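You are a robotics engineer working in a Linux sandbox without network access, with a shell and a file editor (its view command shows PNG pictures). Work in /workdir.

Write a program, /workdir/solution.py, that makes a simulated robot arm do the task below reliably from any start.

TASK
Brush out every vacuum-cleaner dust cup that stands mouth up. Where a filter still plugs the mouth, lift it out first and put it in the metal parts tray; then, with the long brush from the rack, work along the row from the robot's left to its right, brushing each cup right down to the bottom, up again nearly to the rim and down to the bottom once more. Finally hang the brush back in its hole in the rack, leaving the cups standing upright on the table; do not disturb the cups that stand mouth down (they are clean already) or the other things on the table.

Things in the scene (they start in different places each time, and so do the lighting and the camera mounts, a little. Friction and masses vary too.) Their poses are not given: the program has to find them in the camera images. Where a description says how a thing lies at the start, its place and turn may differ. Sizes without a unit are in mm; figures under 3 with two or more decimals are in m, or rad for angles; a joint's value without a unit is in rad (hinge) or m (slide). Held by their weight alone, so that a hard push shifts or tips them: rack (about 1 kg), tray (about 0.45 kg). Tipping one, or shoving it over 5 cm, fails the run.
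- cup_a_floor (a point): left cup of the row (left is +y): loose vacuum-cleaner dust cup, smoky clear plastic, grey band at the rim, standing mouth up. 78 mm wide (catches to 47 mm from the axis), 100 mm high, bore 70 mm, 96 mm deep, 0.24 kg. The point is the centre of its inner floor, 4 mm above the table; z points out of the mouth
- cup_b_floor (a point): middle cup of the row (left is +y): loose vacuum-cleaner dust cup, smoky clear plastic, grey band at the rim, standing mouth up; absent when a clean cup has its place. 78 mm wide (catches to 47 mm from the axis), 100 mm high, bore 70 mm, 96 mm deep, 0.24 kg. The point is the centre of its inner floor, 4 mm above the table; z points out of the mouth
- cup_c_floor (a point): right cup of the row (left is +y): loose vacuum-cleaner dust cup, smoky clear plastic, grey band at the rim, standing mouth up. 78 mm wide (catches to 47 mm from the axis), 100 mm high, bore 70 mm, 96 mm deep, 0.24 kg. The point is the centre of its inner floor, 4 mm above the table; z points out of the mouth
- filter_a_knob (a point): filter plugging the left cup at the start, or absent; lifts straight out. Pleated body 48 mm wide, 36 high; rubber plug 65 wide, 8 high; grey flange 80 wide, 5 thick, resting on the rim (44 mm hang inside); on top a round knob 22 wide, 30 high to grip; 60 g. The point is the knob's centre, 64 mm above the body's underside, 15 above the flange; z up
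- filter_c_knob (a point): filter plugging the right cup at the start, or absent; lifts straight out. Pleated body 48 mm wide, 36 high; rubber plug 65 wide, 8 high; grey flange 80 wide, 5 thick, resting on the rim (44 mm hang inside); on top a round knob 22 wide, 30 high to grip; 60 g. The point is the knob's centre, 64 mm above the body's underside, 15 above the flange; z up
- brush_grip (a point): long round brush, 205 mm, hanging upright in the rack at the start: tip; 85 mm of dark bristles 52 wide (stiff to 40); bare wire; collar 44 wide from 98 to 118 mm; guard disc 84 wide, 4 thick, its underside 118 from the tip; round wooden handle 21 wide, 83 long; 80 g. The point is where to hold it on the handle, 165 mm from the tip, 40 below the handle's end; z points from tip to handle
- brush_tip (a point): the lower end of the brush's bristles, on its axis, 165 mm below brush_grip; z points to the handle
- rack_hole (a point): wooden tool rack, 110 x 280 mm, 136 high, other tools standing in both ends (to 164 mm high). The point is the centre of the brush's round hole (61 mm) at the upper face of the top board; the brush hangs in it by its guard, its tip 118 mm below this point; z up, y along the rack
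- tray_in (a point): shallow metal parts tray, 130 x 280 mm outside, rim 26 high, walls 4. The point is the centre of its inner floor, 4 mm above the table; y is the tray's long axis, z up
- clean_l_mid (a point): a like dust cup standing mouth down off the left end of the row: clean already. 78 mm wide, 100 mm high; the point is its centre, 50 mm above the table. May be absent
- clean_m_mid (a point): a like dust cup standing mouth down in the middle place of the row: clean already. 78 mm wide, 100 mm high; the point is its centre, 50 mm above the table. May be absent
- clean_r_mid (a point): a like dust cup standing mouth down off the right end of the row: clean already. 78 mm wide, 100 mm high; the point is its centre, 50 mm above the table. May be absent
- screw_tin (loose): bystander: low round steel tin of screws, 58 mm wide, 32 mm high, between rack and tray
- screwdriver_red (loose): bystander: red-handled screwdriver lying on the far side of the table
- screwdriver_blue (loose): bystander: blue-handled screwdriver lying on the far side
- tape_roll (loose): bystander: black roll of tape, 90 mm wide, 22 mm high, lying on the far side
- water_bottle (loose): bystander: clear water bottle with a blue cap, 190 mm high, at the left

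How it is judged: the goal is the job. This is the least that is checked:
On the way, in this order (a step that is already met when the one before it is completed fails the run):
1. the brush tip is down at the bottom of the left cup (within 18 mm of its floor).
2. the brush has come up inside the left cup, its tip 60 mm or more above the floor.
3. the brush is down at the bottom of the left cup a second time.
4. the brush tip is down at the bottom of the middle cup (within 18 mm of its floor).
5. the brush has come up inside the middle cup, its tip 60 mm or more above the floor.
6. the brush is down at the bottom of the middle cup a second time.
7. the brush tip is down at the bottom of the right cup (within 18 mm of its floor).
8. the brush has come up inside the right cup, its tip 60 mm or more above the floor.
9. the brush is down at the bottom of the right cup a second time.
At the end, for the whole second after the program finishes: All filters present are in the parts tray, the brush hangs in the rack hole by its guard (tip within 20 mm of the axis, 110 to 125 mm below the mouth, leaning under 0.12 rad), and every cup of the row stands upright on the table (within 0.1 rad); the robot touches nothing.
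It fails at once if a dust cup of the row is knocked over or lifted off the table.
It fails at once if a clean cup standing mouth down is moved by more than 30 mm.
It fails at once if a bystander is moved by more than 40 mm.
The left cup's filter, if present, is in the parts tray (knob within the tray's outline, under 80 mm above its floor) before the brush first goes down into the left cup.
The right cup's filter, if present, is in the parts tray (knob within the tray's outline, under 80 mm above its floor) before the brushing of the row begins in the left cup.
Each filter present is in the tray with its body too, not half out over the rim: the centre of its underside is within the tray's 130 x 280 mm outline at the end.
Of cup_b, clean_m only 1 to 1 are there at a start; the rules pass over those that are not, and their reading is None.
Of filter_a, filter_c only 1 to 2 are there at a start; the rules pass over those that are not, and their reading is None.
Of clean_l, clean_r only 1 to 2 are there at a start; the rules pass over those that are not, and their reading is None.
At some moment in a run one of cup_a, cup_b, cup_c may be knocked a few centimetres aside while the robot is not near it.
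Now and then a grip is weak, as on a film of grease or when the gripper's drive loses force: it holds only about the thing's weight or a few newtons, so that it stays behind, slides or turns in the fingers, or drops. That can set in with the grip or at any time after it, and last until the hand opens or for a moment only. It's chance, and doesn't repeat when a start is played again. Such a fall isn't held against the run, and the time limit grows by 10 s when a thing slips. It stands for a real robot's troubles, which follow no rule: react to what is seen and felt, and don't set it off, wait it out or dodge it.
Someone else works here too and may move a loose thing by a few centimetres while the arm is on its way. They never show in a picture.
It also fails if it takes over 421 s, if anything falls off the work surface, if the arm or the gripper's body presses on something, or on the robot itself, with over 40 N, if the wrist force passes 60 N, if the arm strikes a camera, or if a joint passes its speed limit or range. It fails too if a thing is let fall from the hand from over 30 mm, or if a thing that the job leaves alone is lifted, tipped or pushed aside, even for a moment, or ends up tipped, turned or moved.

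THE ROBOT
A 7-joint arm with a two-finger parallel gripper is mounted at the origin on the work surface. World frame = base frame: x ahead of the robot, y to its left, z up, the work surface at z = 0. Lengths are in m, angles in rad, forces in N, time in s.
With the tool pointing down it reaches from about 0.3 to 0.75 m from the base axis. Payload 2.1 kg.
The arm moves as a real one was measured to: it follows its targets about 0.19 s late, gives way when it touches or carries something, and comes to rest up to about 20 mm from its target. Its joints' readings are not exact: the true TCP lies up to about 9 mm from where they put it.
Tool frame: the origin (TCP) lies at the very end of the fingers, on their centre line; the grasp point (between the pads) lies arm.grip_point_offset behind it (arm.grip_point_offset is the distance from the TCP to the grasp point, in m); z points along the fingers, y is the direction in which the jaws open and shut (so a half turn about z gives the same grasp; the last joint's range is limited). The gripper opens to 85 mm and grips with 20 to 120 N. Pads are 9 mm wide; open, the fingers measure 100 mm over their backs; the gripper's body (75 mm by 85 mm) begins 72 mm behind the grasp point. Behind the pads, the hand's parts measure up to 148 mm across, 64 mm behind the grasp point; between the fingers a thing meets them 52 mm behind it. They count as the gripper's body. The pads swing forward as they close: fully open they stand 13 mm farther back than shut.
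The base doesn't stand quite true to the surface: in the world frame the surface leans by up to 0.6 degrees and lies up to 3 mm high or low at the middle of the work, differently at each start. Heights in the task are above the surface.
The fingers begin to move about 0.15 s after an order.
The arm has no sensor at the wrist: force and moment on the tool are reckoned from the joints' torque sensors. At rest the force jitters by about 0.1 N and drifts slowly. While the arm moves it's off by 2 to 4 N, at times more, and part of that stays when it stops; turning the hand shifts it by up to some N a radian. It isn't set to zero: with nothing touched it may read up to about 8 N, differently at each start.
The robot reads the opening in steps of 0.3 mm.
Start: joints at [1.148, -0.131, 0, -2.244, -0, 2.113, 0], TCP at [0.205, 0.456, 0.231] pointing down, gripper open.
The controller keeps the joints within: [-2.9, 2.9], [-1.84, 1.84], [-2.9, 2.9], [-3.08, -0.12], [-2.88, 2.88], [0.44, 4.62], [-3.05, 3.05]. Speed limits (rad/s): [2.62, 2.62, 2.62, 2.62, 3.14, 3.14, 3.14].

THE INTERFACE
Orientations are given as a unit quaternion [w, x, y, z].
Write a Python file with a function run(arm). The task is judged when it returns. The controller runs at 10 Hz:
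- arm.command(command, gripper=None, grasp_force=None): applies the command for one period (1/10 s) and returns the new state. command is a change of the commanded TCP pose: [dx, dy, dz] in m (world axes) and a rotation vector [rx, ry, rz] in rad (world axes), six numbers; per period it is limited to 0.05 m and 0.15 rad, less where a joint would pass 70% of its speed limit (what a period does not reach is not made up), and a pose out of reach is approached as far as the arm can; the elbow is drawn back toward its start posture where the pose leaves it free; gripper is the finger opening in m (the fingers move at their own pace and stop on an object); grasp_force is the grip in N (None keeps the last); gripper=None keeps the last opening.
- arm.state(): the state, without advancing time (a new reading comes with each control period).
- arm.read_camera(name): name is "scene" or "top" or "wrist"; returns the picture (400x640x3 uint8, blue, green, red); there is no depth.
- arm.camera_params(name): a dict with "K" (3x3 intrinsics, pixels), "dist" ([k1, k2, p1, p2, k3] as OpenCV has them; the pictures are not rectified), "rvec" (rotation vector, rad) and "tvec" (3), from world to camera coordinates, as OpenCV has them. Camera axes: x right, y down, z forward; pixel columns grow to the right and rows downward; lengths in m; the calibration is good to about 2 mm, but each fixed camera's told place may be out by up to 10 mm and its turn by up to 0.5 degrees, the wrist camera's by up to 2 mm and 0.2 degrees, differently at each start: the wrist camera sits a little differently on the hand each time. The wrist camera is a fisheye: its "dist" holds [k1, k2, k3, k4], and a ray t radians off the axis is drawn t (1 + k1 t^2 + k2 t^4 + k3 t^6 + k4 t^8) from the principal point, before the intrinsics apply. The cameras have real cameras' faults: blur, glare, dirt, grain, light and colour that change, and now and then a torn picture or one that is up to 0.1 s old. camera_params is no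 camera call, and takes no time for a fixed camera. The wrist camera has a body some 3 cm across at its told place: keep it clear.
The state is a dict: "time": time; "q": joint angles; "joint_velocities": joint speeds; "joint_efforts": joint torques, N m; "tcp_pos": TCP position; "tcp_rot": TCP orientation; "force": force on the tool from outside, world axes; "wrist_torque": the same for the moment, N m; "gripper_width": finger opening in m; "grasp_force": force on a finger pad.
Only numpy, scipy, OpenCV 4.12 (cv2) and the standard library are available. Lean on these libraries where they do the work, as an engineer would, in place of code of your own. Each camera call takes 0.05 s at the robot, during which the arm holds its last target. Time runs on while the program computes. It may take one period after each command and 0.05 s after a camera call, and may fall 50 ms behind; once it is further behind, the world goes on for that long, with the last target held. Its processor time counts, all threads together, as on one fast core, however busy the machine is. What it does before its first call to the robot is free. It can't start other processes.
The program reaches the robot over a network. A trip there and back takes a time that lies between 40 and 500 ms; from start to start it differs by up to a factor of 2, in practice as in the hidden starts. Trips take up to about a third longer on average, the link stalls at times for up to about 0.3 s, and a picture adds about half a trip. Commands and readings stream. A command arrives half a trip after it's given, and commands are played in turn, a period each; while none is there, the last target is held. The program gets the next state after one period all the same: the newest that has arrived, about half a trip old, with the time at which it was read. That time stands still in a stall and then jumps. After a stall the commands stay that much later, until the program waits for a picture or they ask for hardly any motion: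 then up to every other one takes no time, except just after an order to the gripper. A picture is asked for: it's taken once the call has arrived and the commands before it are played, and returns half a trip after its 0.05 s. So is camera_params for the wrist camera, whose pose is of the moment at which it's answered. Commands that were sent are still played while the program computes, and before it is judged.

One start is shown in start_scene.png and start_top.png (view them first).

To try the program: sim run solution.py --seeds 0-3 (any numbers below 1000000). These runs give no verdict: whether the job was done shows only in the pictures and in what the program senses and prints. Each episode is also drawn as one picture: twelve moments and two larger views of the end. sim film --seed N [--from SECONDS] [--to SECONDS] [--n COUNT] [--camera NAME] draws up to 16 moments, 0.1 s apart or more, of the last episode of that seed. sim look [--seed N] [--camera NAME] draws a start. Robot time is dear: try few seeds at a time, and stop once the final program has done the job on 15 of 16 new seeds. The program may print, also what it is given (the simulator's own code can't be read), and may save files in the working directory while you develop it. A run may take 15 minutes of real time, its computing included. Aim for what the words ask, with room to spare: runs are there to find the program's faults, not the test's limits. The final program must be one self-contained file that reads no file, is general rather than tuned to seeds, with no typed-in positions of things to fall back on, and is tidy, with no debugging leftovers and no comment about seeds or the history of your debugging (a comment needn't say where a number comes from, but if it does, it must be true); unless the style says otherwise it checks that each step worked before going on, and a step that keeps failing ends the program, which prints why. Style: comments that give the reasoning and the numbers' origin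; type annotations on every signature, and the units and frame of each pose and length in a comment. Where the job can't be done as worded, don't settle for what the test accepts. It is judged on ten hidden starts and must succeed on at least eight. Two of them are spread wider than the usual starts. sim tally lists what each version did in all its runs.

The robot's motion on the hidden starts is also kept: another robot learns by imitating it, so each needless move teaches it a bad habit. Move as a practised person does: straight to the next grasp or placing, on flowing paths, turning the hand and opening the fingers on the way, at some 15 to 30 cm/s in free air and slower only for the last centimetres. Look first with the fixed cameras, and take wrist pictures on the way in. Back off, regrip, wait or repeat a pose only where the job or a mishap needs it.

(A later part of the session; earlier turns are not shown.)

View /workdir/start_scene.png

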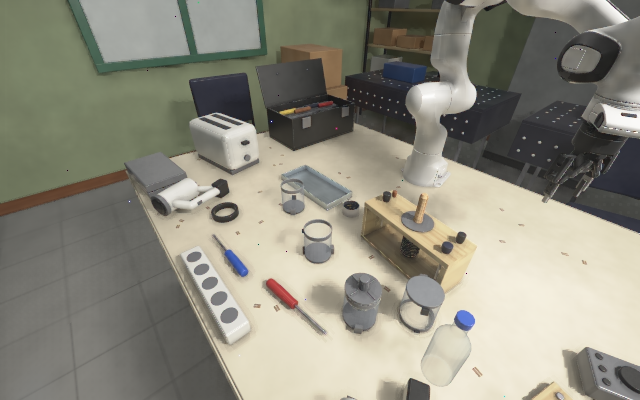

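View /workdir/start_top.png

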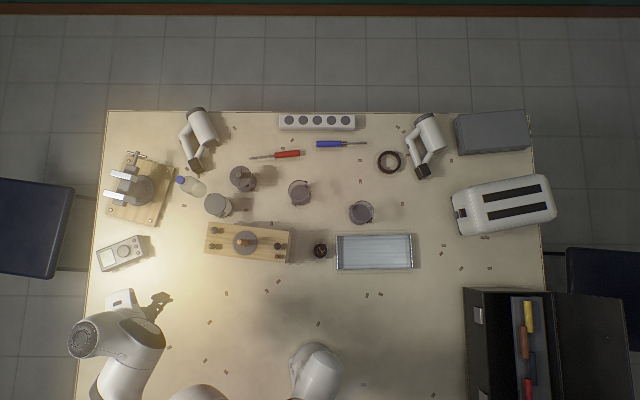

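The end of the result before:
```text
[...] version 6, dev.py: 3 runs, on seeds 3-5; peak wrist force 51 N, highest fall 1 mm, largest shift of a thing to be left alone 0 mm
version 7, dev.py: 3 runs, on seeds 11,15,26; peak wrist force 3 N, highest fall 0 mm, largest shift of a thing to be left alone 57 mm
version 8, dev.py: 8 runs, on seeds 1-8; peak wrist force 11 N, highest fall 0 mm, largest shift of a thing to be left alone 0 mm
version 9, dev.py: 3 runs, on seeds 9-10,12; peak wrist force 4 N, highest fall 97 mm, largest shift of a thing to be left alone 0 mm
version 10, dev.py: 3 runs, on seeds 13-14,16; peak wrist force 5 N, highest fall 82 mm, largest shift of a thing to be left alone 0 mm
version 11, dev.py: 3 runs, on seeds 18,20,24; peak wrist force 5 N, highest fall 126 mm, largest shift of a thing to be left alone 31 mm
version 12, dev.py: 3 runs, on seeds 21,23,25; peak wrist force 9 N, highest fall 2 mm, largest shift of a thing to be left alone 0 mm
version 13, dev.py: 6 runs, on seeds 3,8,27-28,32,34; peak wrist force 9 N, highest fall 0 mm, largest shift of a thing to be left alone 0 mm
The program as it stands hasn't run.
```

```bash
cd /workdir && cat -n solution.py | sed -n '1015,1130p'; cat last.txt | head -120; grep -n "seed 11\|seed 15\|seed 26" -A22 all.txt | head -90
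```

```bash
cd /workdir && cat t1.py; ls pics | head -50; python3 -c "
import pickle
d=pickle.load(open('data/s27.pkl','rb'));print(type(d), d.keys() if hasattr(d,'keys') else len(d))"; sim --help
```

```text
  1015	    # -- The brush -------------------------------------------------------------------------------------------------
  1016	
  1017	    def _guard_at(self, dock: Box | Cup) -> Array:
  1018	        """The guard's centre (m) when the brush is upright in the rack or in a cup."""
  1019	        return dock.base * FLAT + (self.surface + (GUARD_ON_RACK if dock is self.rack else CUP_FLOOR + GUARD_TO_TIP)) * UP
  1020	
  1021	    def _sight_brush(self, view: View, dock: Box | Cup) -> Sighting:
  1022	        """The brush in a dock. In a cup's bore its stiff 40 mm let it lean by up to 0.35 rad."""
  1023	        axes = np.vstack([UP, cone(0.08, 6), cone(0.16, 12), cone(0.24, 18), cone(0.32, 24), cone(0.4, 24)])
  1024	        return sight(view, BRUSH_PARTS, self._guard_at(dock), axes, 0.045, strict=False)
  1025	
  1026	    def recover_brush(self) -> None:
  1027	        """Find the brush that was lost, in the rack or a cup: first around where it last stood, then where it fell."""
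  1028	        self.hand.opening = JAWS
  1029	        docks = [self.rack] + [cup for cup in self.cups if cup.kind == OPEN]
  1030	        for place in (self.dock.base, self.brush_lost):
  1031	            view = self._overlook(place)
  1032	            scores = [self._sight_brush(view, dock).score if view.slant(self._guard_at(dock)) < 0.7 else 0.0
  1033	                      for dock in docks]
  1034	            if max(scores) > 0.5:
  1035	                self.dock, self.brush_lost = docks[np.argmax(scores)], None
  1036	                return
  1037	        raise Setback("the brush has fallen and stands neither in the rack nor in a cup")
  1038	
  1039	    def take_brush(self) -> None:
  1040	        """Grip the brush from above where it stands."""
  1041	        hand, dock = self.hand, self.dock
  1042	        hand.opening = JAWS
  1043	        view = self._look_from(self._beside(dock.base, 0.02, 0.255))
  1044	        if dock is self.rack:
  1045	            axis, (score, guard) = UP, Search(view, self._guard_at(dock), 0.06, 0.0015).best(GUARD)
  1046	        else:
  1047	            found = self._sight_brush(view, dock)
  1048	            axis, score, guard = found.axis, found.score, found.centre
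  1049	        tilt = tilt_to(axis)
  1050	        disc = [Outline(tilt.apply(GUARD[0].points), tilt.apply(GUARD[0].normals), GUARD[0].weights)]
  1051	        guard, share = snap_disc(view, disc, guard)
  1052	        if score < 0.4 or share < 0.35:
  1053	            self.brush_lost = hand.pos
  1054	            raise Setback("the brush is not to be seen where it should stand")
  1055	        if dock is self.rack:
  1056	            self.surface = guard[2] - GUARD_ON_RACK
  1057	            self.rack.base = guard - GUARD_ON_RACK * UP
  1058	            self._refresh_cups(view)
  1059	        elif axis[2] < np.cos(0.2):  # leaning on the wall, it crosses the cup's axis halfway up the bristles
  1060	            dock.base = (guard - 0.075 * axis) * FLAT + self.surface * UP
  1061	        grasp = guard + (TIP_TO_GRIP - GUARD_TO_TIP - self.grip_offset) * axis
  1062	        self._pinch(grasp, tilt * facing(grasp), BRUSH_L - TIP_TO_GRIP + self.grip_offset, 2 * HANDLE_R)
  1063	
  1064	        # The flat pads centre the handle and square it to them; in their plane it stays as it stood.
  1065	        self.brush_held, self.brush_hung, self.brush_slid = True, False, False
  1066	        self.guard_in_hand = hand.rot.inv().apply(guard - hand.pos) * [1, 0, 1]
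  1067	        down = hand.rot.inv().apply(-axis) * [1, 0, 1]
  1068	        self.axis_in_hand = down / np.linalg.norm(down)
  1069	        if dock is not self.rack:  # stand it up in the middle of the cup before it is drawn out
  1070	            end, rot = self._brush_pose(dock.base * FLAT + (self.surface + CUP_FLOOR + 0.01) * UP)
  1071	            hand.move([(end, SLOW)], rot)
  1072	        self.exit = [(hand.goal + 0.02 * UP, 0.08), (hand.goal + (TIP_TO_GUARD + 0.032) * UP, 0.2)]
  1073	
  1074	    def _brush_pose(self, tip: Array) -> tuple[Array, Rotation]:
  1075	        """The TCP pose that holds the brush upright with its tip at `tip` (m)."""
  1076	        rot = facing(tip) * tilt_to(self.axis_in_hand).inv()
  1077	        return tip - rot.apply(self.guard_in_hand + GUARD_TO_TIP * self.axis_in_hand), rot
  1078	
  1079	    def _check_brush(self, view: View) -> None:
  1080	        """See from its guard whether the brush has slid or turned in the fingers, and mask it out of the view."""
  1081	        hand = self.hand
  1082	        expected = hand.pos + hand.rot.apply(self.guard_in_hand)
  1083	        guard, share = snap(view, GUARD, expected, 0.012)
  1084	        if share < 0.6:  # it can have slid 12 mm up to the palm or 55 mm down to the fingertips, and have swung
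  1085	            found = [Search(view, hand.pos - depth * UP, 0.025, 0.0015).best(GUARD)
  1086	                     for depth in np.arange(0.012, 0.082, 0.005)]
  1087	            other, other_share = snap(view, GUARD, found[np.argmax([score for score, _ in found])][1], 0.006)
  1088	            guard, share = (other, other_share) if other_share > max(share + 0.1, 0.45) else (expected, 0.0)
  1089	        measured = hand.rot.inv().apply(guard - hand.pos) * [1, 0, 1]
  1090	        swing, _, slide = measured - self.guard_in_hand
  1091	        if abs(swing) > 0.004 or abs(slide) > 0.007:  # twice the usual scatter of this measurement (m)
  1092	            # The handle's axis still passes where the pads pinch it.
  1093	            depth = -self.grip_offset - self.guard_in_hand[2]
  1094	            down = measured - (self.guard_in_hand + depth / self.axis_in_hand[2] * self.axis_in_hand)
  1095	            self.guard_in_hand, self.brush_slid = measured, True
  1096	            if abs(swing) > 0.004:
  1097	                self.axis_in_hand = down / np.linalg.norm(down)
  1098	        view.hide(guard + np.vstack([ring(GUARD_R + 0.002, 0), ring(BRISTLE_R + 0.001, -GUARD_TO_TIP)]))
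  1099	
  1100	    def _dip(self, bottom: Array, depth: float) -> tuple[Array, Rotation]:
  1101	        """Lower the brush's tip to `bottom`, through a mouth `depth` above it (m). Returns the TCP pose there.
  1102	
  1103	        The first 40 mm go slowly. They last as long as the worst lag, so if the mouth has been knocked aside
  1104	        since the picture, the tip is felt on the rim before the hand gathers speed.
  1105	        """
  1106	        end, rot = self._brush_pose(bottom)
  1107	        mouth = end + depth * UP
  1108	        above = np.append(end[:2], max(mouth[2] + 0.025, self.hand.goal[2] - 0.015))
  1109	        self.exit = [(mouth + 0.04 * UP, 0.18)]
  1110	        self._set_down([(above, 0.12), (mouth + 0.01 * UP, 0.1), (mouth - 0.015 * UP, SLOW),
  1111	                        (mouth - 0.04 * UP, 0.05)], end, rot)
  1112	        return end, rot
  1113	
  1114	    def brush_cup(self, cup: Cup) -> None:
  1115	        """Brush one cup: down to its floor, up nearly to the rim, and down to the floor again."""
  1116	        hand = self.hand
  1117	        view = self._approach_cup(cup, OPEN_CUP, CUP_H + 0.038, faint=0.2, sure=0.3)
  1118	        cup.base = snap(view, OPEN_CUP, cup.base, 0.0)[0]
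  1119	        self._refresh_cups(view, but=cup)
  1120	        self._judge_from_above(view, cup)
  1121	        if cup.kind != OPEN or any(other.kind == PLUGGED for other in self.cups):  # the fixed cameras were wrong
  1122	            return
  1123	        # The guard is wider than the cup. Hard by the rack, use some of the bristles' 9 mm of play to pass its edge.
  1124	        away = self.rack.outward(cup.base)
  1125	        room = np.linalg.norm(away) + 1e-6
  1126	        bottom = cup.base + CUP_FLOOR * UP + away / room * np.clip(GUARD_R + 0.005 - room, 0, 0.006)
  1127	        self.dock = cup
  1128	        floor, rot = self._dip(bottom, CUP_H - CUP_FLOOR)
  1129	
  1130	        # While the arm arrives, make sure that the cup's foot shows all round the brush, as far as one can see it.
seed 3: ran (64.82 s, 0.55 s of it while the program computed)
  peaks (forces smoothed over 0.04 s; joint_speed as a share of its limit): {'wrist_N': 8.36, 'joint_speed': 0.38}; upsets: ['cup_b was moved 25 mm at 4.6 s', 'cup_c knocked at 33.3 s']
  printed:
    [  2.0] D[650, 330]-inf F[671, 213]-0.19 O[707, 69]0.13 O[683, -222]0.16 D[722, -504]-inf rack [540, -285] tray [390, 270]
    [  9.0] take_filter cup 0.89 [-8, 6] | disc 0.88 z -1 | close [-1, 0, -2] 20 50
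    [ 14.4] put_filter release 1.3
    [ 22.4] take_brush disc 1.0 z 134 | close [0, 2, -1] 19 49
    [ 34.0] brush_cup cup 0.39 [0, -2] | foot 0.39 | top 88 push 4.3
    [ 43.8] brush_cup cup 0.39 [2, -4] | foot 0.38 | top 88 push 3.7
    [ 53.8] brush_cup cup 0.4 [-2, -2] | foot 0.35 | top 89 push 3.8
    [ 63.3] hang_brush hole 0.84 | release 8.0 | disc 0.97 z 135
    [ 63.3] Done: the filters are in the tray, the cups are brushed and the brush hangs in the rack.
    data/r_1799216352000982273.pkl
seed 8: ran (29.01 s, 0.75 s of it while the program computed)
  peaks (forces smoothed over 0.04 s; joint_speed as a share of its limit): {'wrist_N': 4.47, 'joint_speed': 0.44}; upsets: ['cup_c knocked at 15.6 s']
  printed:
    [  1.8] D[599, 336]-inf F[527, 114]-0.14 O[692, -48]0.17 F[641, -180]-0.25 rack [365, 255] tray [430, -115]
    [  7.9] take_filter cup 0.91 [0, 10] | disc 0.83 z -1 | close [-1, 3, -1] 19 50
    [ 13.1] put_filter release -0.2
    [ 22.3] take_filter cup 0.39 [-2, 84] | cup 0.76 [110, -56] | cup 0.56 [18, -22] | cup 0.57 [4, 10] | disc 0.34 z -13
    [ 22.3] Trying again: the filter's flange does not show clearly.
    [ 24.0] take_filter cup 0.55 [-8, -8] | disc 0.34 z -11
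    [ 24.0] Trying again: the filter's flange does not show clearly.
    [ 25.7] take_filter cup 0.54 [-8, -8] | disc 0.33 z -13
    [ 25.7] Trying again: the filter's flange does not show clearly.
    [ 27.6] take_filter cup 0.56 [-10, 0] | disc 0.34 z -8
    [ 27.6] Stopped: the filter's flange does not show clearly.
    data/r_1799216312826244578.pkl
seed 27: ran (60.52 s, 0.53 s of it while the program computed)
  peaks (forces smoothed over 0.04 s; joint_speed as a share of its limit): {'wrist_N': 8.56, 'joint_speed': 0.36}; upsets: ['cup_b was moved 32 mm at 3.7 s']
  printed:
    [  1.4] D[632, 348]-inf F[689, 213]-0.23 D[638, 63]-0.05 F[674, -90]-0.19 rack [545, -215] tray [525, 195]
    [  8.1] take_filter cup 0.88 [-12, 8] | disc 0.95 z 4 | close [-1, 0, -2] 20 50
    [ 12.9] put_filter release 3.5
    [ 18.5] take_filter cup 0.93 [0, 2] | disc 0.95 z 1 | close [0, 1, -2] 20 49
    [ 24.3] put_filter release 3.5
    [ 30.2] take_brush disc 1.0 z 139 | close [0, 3, -1] 19 49
    [ 41.0] brush_cup cup 0.36 [-4, -2] | foot 0.35 | top 88 push 3.9
    [ 50.3] brush_cup cup 0.42 [-4, 0] | foot 0.37 | top 86 push 3.7
    [ 59.1] hang_brush hole 0.77 | release 4.4 | disc 0.97 z 139
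    [ 59.1] Done: the filters are in the tray, the cups are brushed and the brush hangs in the rack.
    data/r_1799216354058776319.pkl
seed 28: ran (75.63 s, 0.7 s of it while the program computed)
  peaks (forces smoothed over 0.04 s; joint_speed as a share of its limit): {'wrist_N': 6.95, 'joint_speed': 0.32}; upsets: ['cup_b knocked at 30.0 s']
  printed:
    [  1.6] D[575, 393]-inf F[677, 129]-0.27 O[644, -12]0.11 F[530, -228]-0.22 D[617, -342]-inf rack [540, 190] tray [390, -230]
    [  8.8] take_filter cup 0.65 [-2, -12] | disc 0.84 z 3 | close [-2, 0, 0] 19 50
    [ 14.7] put_filter release 8.3
    [ 21.2] take_filter cup 0.95 [6, -16] | disc 0.94 z 0 | close [-1, 3, -1] 20 50
    [ 26.3] put_filter release 0.3
    [ 33.0] take_brush disc 1.0 z 139 | close [0, -3, -1] 19 49
    [ 43.8] brush_cup cup 0.33 [-2, -2] | foot 0.3 | top 91 push 0.7
    [ 53.8] brush_cup cup 0.36 [-2, 6] | foot 0.36 | top 87 push 4.2
    [ 64.0] brush_cup cup 0.45 [-2, -2] | foot 0.37 | top 87 push 3.3
    [ 74.2] hang_brush hole 0.65 | release 7.5 | disc 0.91 z 138
    [ 74.2] Done: the filters are in the tray, the cups are brushed and the brush hangs in the rack.
    data/r_1799216374646549167.pkl
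seed 32: ran (75.68 s, 0.57 s of it while the program computed)
  peaks (forces smoothed over 0.04 s; joint_speed as a share of its limit): {'wrist_N': 7.11, 'joint_speed': 0.3}; upsets: ['cup_c knocked at 23.5 s']
  printed:
    [  1.9] F[680, 225]-0.27 O[653, 102]0.14 F[680, -135]-0.25 D[587, -372]-inf rack [520, -120] tray [475, 290]
    [  9.3] take_filter cup 0.96 [-4, -14] | disc 0.97 z 1 | close [-2, 0, -2] 20 49
    [ 14.8] put_filter release 3.5
    [ 21.9] take_filter cup 0.95 [0, -8] | disc 0.97 z 1 | close [0, 1, -3] 20 51
    [ 28.3] put_filter release -0.6
    [ 34.7] take_brush disc 1.0 z 139 | close [-1, 2, -2] 19 49
    [ 45.6] brush_cup cup 0.43 [0, -2] | foot 0.35 | top 87 push 6.1
    [ 55.2] brush_cup cup 0.43 [-2, -2] | foot 0.32 | top 88 push 3.7
    [ 64.9] brush_cup cup 0.44 [0, -2] | foot 0.31 | top 87 push 6.2
    [ 74.2] hang_brush hole 0.91 | release 1.8 | disc 0.91 z 139
    [ 74.2] Done: the filters are in the tray, the cups are brushed and the brush hangs in the rack.
    data/r_1799216411302527659.pkl
seed 34: ran (76.24 s, 1.12 s of it while the program computed)
  peaks (forces smoothed over 0.04 s; joint_speed as a share of its limit): {'wrist_N': 8.81, 'joint_speed': 0.39}
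  printed:
    [  1.5] D[509, 384]-inf F[656, 276]-0.22 O[689, 3]0.21 O[530, -228]0.14 D[563, -372]-inf rack [530, 180] tray [385, -270]
    [  7.3] take_filter cup 0.77 [0, 8] | disc 0.95 z -1 | close [0, 0, -2] 19 49
    [ 14.1] put_filter release 7.8
    [ 20.6] take_brush disc 0.89 z 130 | close [1, -4, 0] 19 49
    [ 28.2] brush_cup cup 0.38 [-2, -4] | SLID [2, 0, 17] [ 0.004 -0.     1.   ] | foot 0.36 | release 1.7
    [ 28.2] Trying again: the brush has slid in the fingers.
    [ 35.4] take_brush sightB 0.47 [650, 284, 116] [0. 0. 1.] | disc 0.88 z 122 | close [-2, -2, -5] 19 49
    [ 45.6] brush_cup cup 0.41 [0, 0] | foot 0.36 | top 90 push 4.0
    [ 55.0] brush_cup cup 0.35 [-2, 2] | foot 0.37 | top 88 push 5.6
    [ 64.6] brush_cup cup 0.46 [-4, -4] | foot 0.4 | top 88 push 3.4
    [ 74.8] hang_brush hole 0.87 | release 4.3 | disc 0.89 z 130
    [ 74.8] Done: the filters are in the tray, the cups are brushed and the brush hangs in the rack.
    data/r_1799216439851787200.pkl
seed 3 drawn, picture: /workdir/pics/film_77_3.png
seed 8 drawn, picture: /workdir/pics/film_77_8.png
seed 27 drawn, picture: /workdir/pics/film_77_27.png
seed 28 drawn, picture: /workdir/pics/film_77_28.png
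seed 32 drawn, picture: /workdir/pics/film_77_32.png
seed 34 drawn, picture: /workdir/pics/film_77_34.png
6 run
211:seed 11: ran (90.49 s, 0.41 s of it while the program computed)
212-  peaks (forces smoothed over 0.04 s; joint_speed as a share of its limit): {'wrist_N': 3.04, 'joint_speed': 0.49}; upsets: ['cup_c knocked at 23.2 s']
213-  printed:
214-    [  1.7] [(array([0.629, 0.333, 0.   ]), 2), (array([0.518, 0.138, 0.   ]), 1), (array([0.626, 0.036, 0.   ]), 2), (array([ 0.671, -0.102,  0.   ]), 1), (array([ 0.554, -0.39 ,  0.   ]), 2)] Box(base=array([ 0.49, -0.17,  0.  ]), yaw=np.float64(-0.06981317007977318)) Box(base=array([0.33 , 0.245, 0.   ]), yaw=np.float64(0.0))
215-    data/r_1799215044885049871.pkl
216:seed 15: ran (82.93 s, 0.45 s of it while the program computed)
217-  peaks (forces smoothed over 0.04 s; joint_speed as a share of its limit): {'wrist_N': 1.33, 'joint_speed': 0.39}; upsets: ['cup_c knocked at 34.1 s']
218-  printed:
219-    [  1.4] [(array([0.629, 0.387, 0.   ]), 2), (array([0.701, 0.057, 0.   ]), 1), (array([ 0.596, -0.006,  0.   ]), 2), (array([ 0.713, -0.111,  0.   ]), 1), (array([ 0.674, -0.3  ,  0.   ]), 2)] Box(base=array([ 0.525, -0.23 ,  0.   ]), yaw=np.float64(-0.06981317007977318)) Box(base=array([0.455, 0.31 , 0.   ]), yaw=np.float64(0.06981317007977318))
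220-    data/r_1799215037873811003.pkl
221:seed 26: ran (84.12 s, 0.44 s of it while the program computed)
222-  peaks (forces smoothed over 0.04 s; joint_speed as a share of its limit): {'wrist_N': 1.22, 'joint_speed': 0.44}; upsets: ['cup_a knocked at 54.5 s']
223-  printed:
224-    [  1.4] [(array([0.584, 0.363, 0.   ]), 2), (array([0.689, 0.186, 0.   ]), 1), (array([0.644, 0.03 , 0.   ]), 2), (array([ 0.503, -0.171,  0.   ]), 1), (array([ 0.5  , -0.414,  0.   ]), 2)] Box(base=array([0.455, 0.275, 0.   ]), yaw=np.float64(0.0)) Box(base=array([ 0.365, -0.19 ,  0.   ]), yaw=np.float64(-0.06981317007977318))
225-    data/r_1799215037143399895.pkl
226:seed 11 drawn, picture: /workdir/pics/film_51_11.png
227:seed 15 drawn, picture: /workdir/pics/film_51_15.png
228:seed 26 drawn, picture: /workdir/pics/film_51_26.png
229-3 run
230-seed 1: ran (61.88 s, 0.58 s of it while the program computed)
231-  peaks (forces smoothed over 0.04 s; joint_speed as a share of its limit): {'wrist_N': 8.35, 'joint_speed': 0.31}; upsets: ['cup_c knocked at 40.0 s']
232-  printed:
233-    [  1.3] [(array([0.692, 0.345]), 2, -inf), (array([0.683, 0.105]), 1, -0.23), (array([0.575, 0.051]), 2, -0.35), (array([ 0.515, -0.12 ]), 1, -0.23)] [ 0.39 -0.15  0.  ] [0.54  0.315 0.   ]
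234-    [  4.9] filter 0.87 0.77 [0.694  0.0968 0.1015] [0.3551 0.5006 0.4838]
235-    [  5.0]   moved [ 0.515 -0.12   0.   ] [ 0.531 -0.134 -0.001] 0.5421140193939209 [0.3786 0.4753 0.399 ]
236-    [  7.3]   pinch [-0.002  -0.0015  0.0025] 0.0197 0.1 50
237-    [ 10.5]   box 0.7 0.72 [ 0.0101 -0.0129 -0.001 ] 0.0
238-    [ 13.2]   placed 0.25 [0.0285 0.0245 0.0505] [ 0.      0.0001 -0.0043] -0.3 0.042117
239-    [ 16.7] filter 0.86 0.94 [ 0.5329 -0.1306  0.1009] [0.4678 0.6087 0.591 ]
240-    [ 19.2]   pinch [-0.0011 -0.0023 -0.002 ] 0.0194 0.3 49
241-    [ 22.7]   box 0.44 0.98 [ 0.0002  0.0015 -0.0006] 0.0
242-    [ 25.5]   placed 0.21 [ 0.015  -0.056   0.0505] [-0.0003 -0.0023 -0.0046] -0.2 0.042117
243-    [ 29.0] guard 0.96 1.0 [ 0.3974 -0.1628  0.1374]
244-    [ 29.1]   box 0.74 0.61 [-0.0002 -0.0017  0.    ] 0.12217304763960307
245-    [ 31.6]   pinch [-0.0001 -0.0001  0.0032] 0.0194 2.3 49
246-    [ 31.6]   in hand [ 0.0001 -0.      0.0236] [0.0051 0.     1.    ]
247-    [ 35.6]   held [ 0.0011  0.0001 -0.0033] 0.97 49
248-    [ 35.6] cup 0.36 0.57 [ 0.693   0.0952 -0.0006] [-0.001  -0.0016  0.0004]
249-    [ 39.5]   held [ 0.0009  0.0006 -0.001 ] 0.9 49
250-    [ 39.5]   bottom [-0.0028 -0.0008 -0.0031] 4.4 [(0.14, array([-0.086, -0.05 ,  0.   ])), (0.14, array([-0.004, -0.008,  0.   ]))]
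```

```text
from p_vision import *
import pickle,time,sys
np.set_printoptions(precision=2,suppress=True,linewidth=200)
for s in range(40):
    d=pickle.load(open(f'data/s{s}.pkl','rb'));t0=time.time()
    r,t,c=survey(View(*d['top']),View(*d['scene']))
    a,b,rest=survey.dbg
    print(s,'%.2fs r%.2f t%.2f'%(time.time()-t0,a,b),' | '.join('%s %s %.2f m%.2f'%(k.base[:2],'OFD'[k.kind],k.votes[k.kind],k.votes[k.kind]-np.delete(k.votes,k.kind).max()) for k in c),'REST %.2f %s'%max(rest,key=lambda r:r[0]) if rest else '')
film_42_0.png
film_43_0.png
film_45_0.png
film_45_1.png
film_48_3.png
film_48_4.png
film_48_5.png
film_51_11.png
film_51_15.png
film_51_26.png
film_59_1.png
film_59_2.png
film_59_3.png
film_59_4.png
film_59_5.png
film_59_6.png
film_59_7.png
film_59_8.png
film_62_10.png
film_62_12.png
film_62_9.png
film_65_13.png
film_65_14.png
film_65_16.png
film_68_18.png
film_68_20.png
film_68_24.png
film_71_21.png
film_71_23.png
film_71_25.png
film_77_27.png
film_77_28.png
film_77_3.png
film_77_32.png
film_77_34.png
film_77_8.png
look_1.png
look_2.png
look_3.png
look_4.png
look_5.png
<class 'dict'> dict_keys(['scene', 'top', 's', 'wp'])
usage: sim [-h] {run,look,film,tally} ...

positional arguments:
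  {run,look,film,tally}

options:
  -h, --help            show this help message and exit
```

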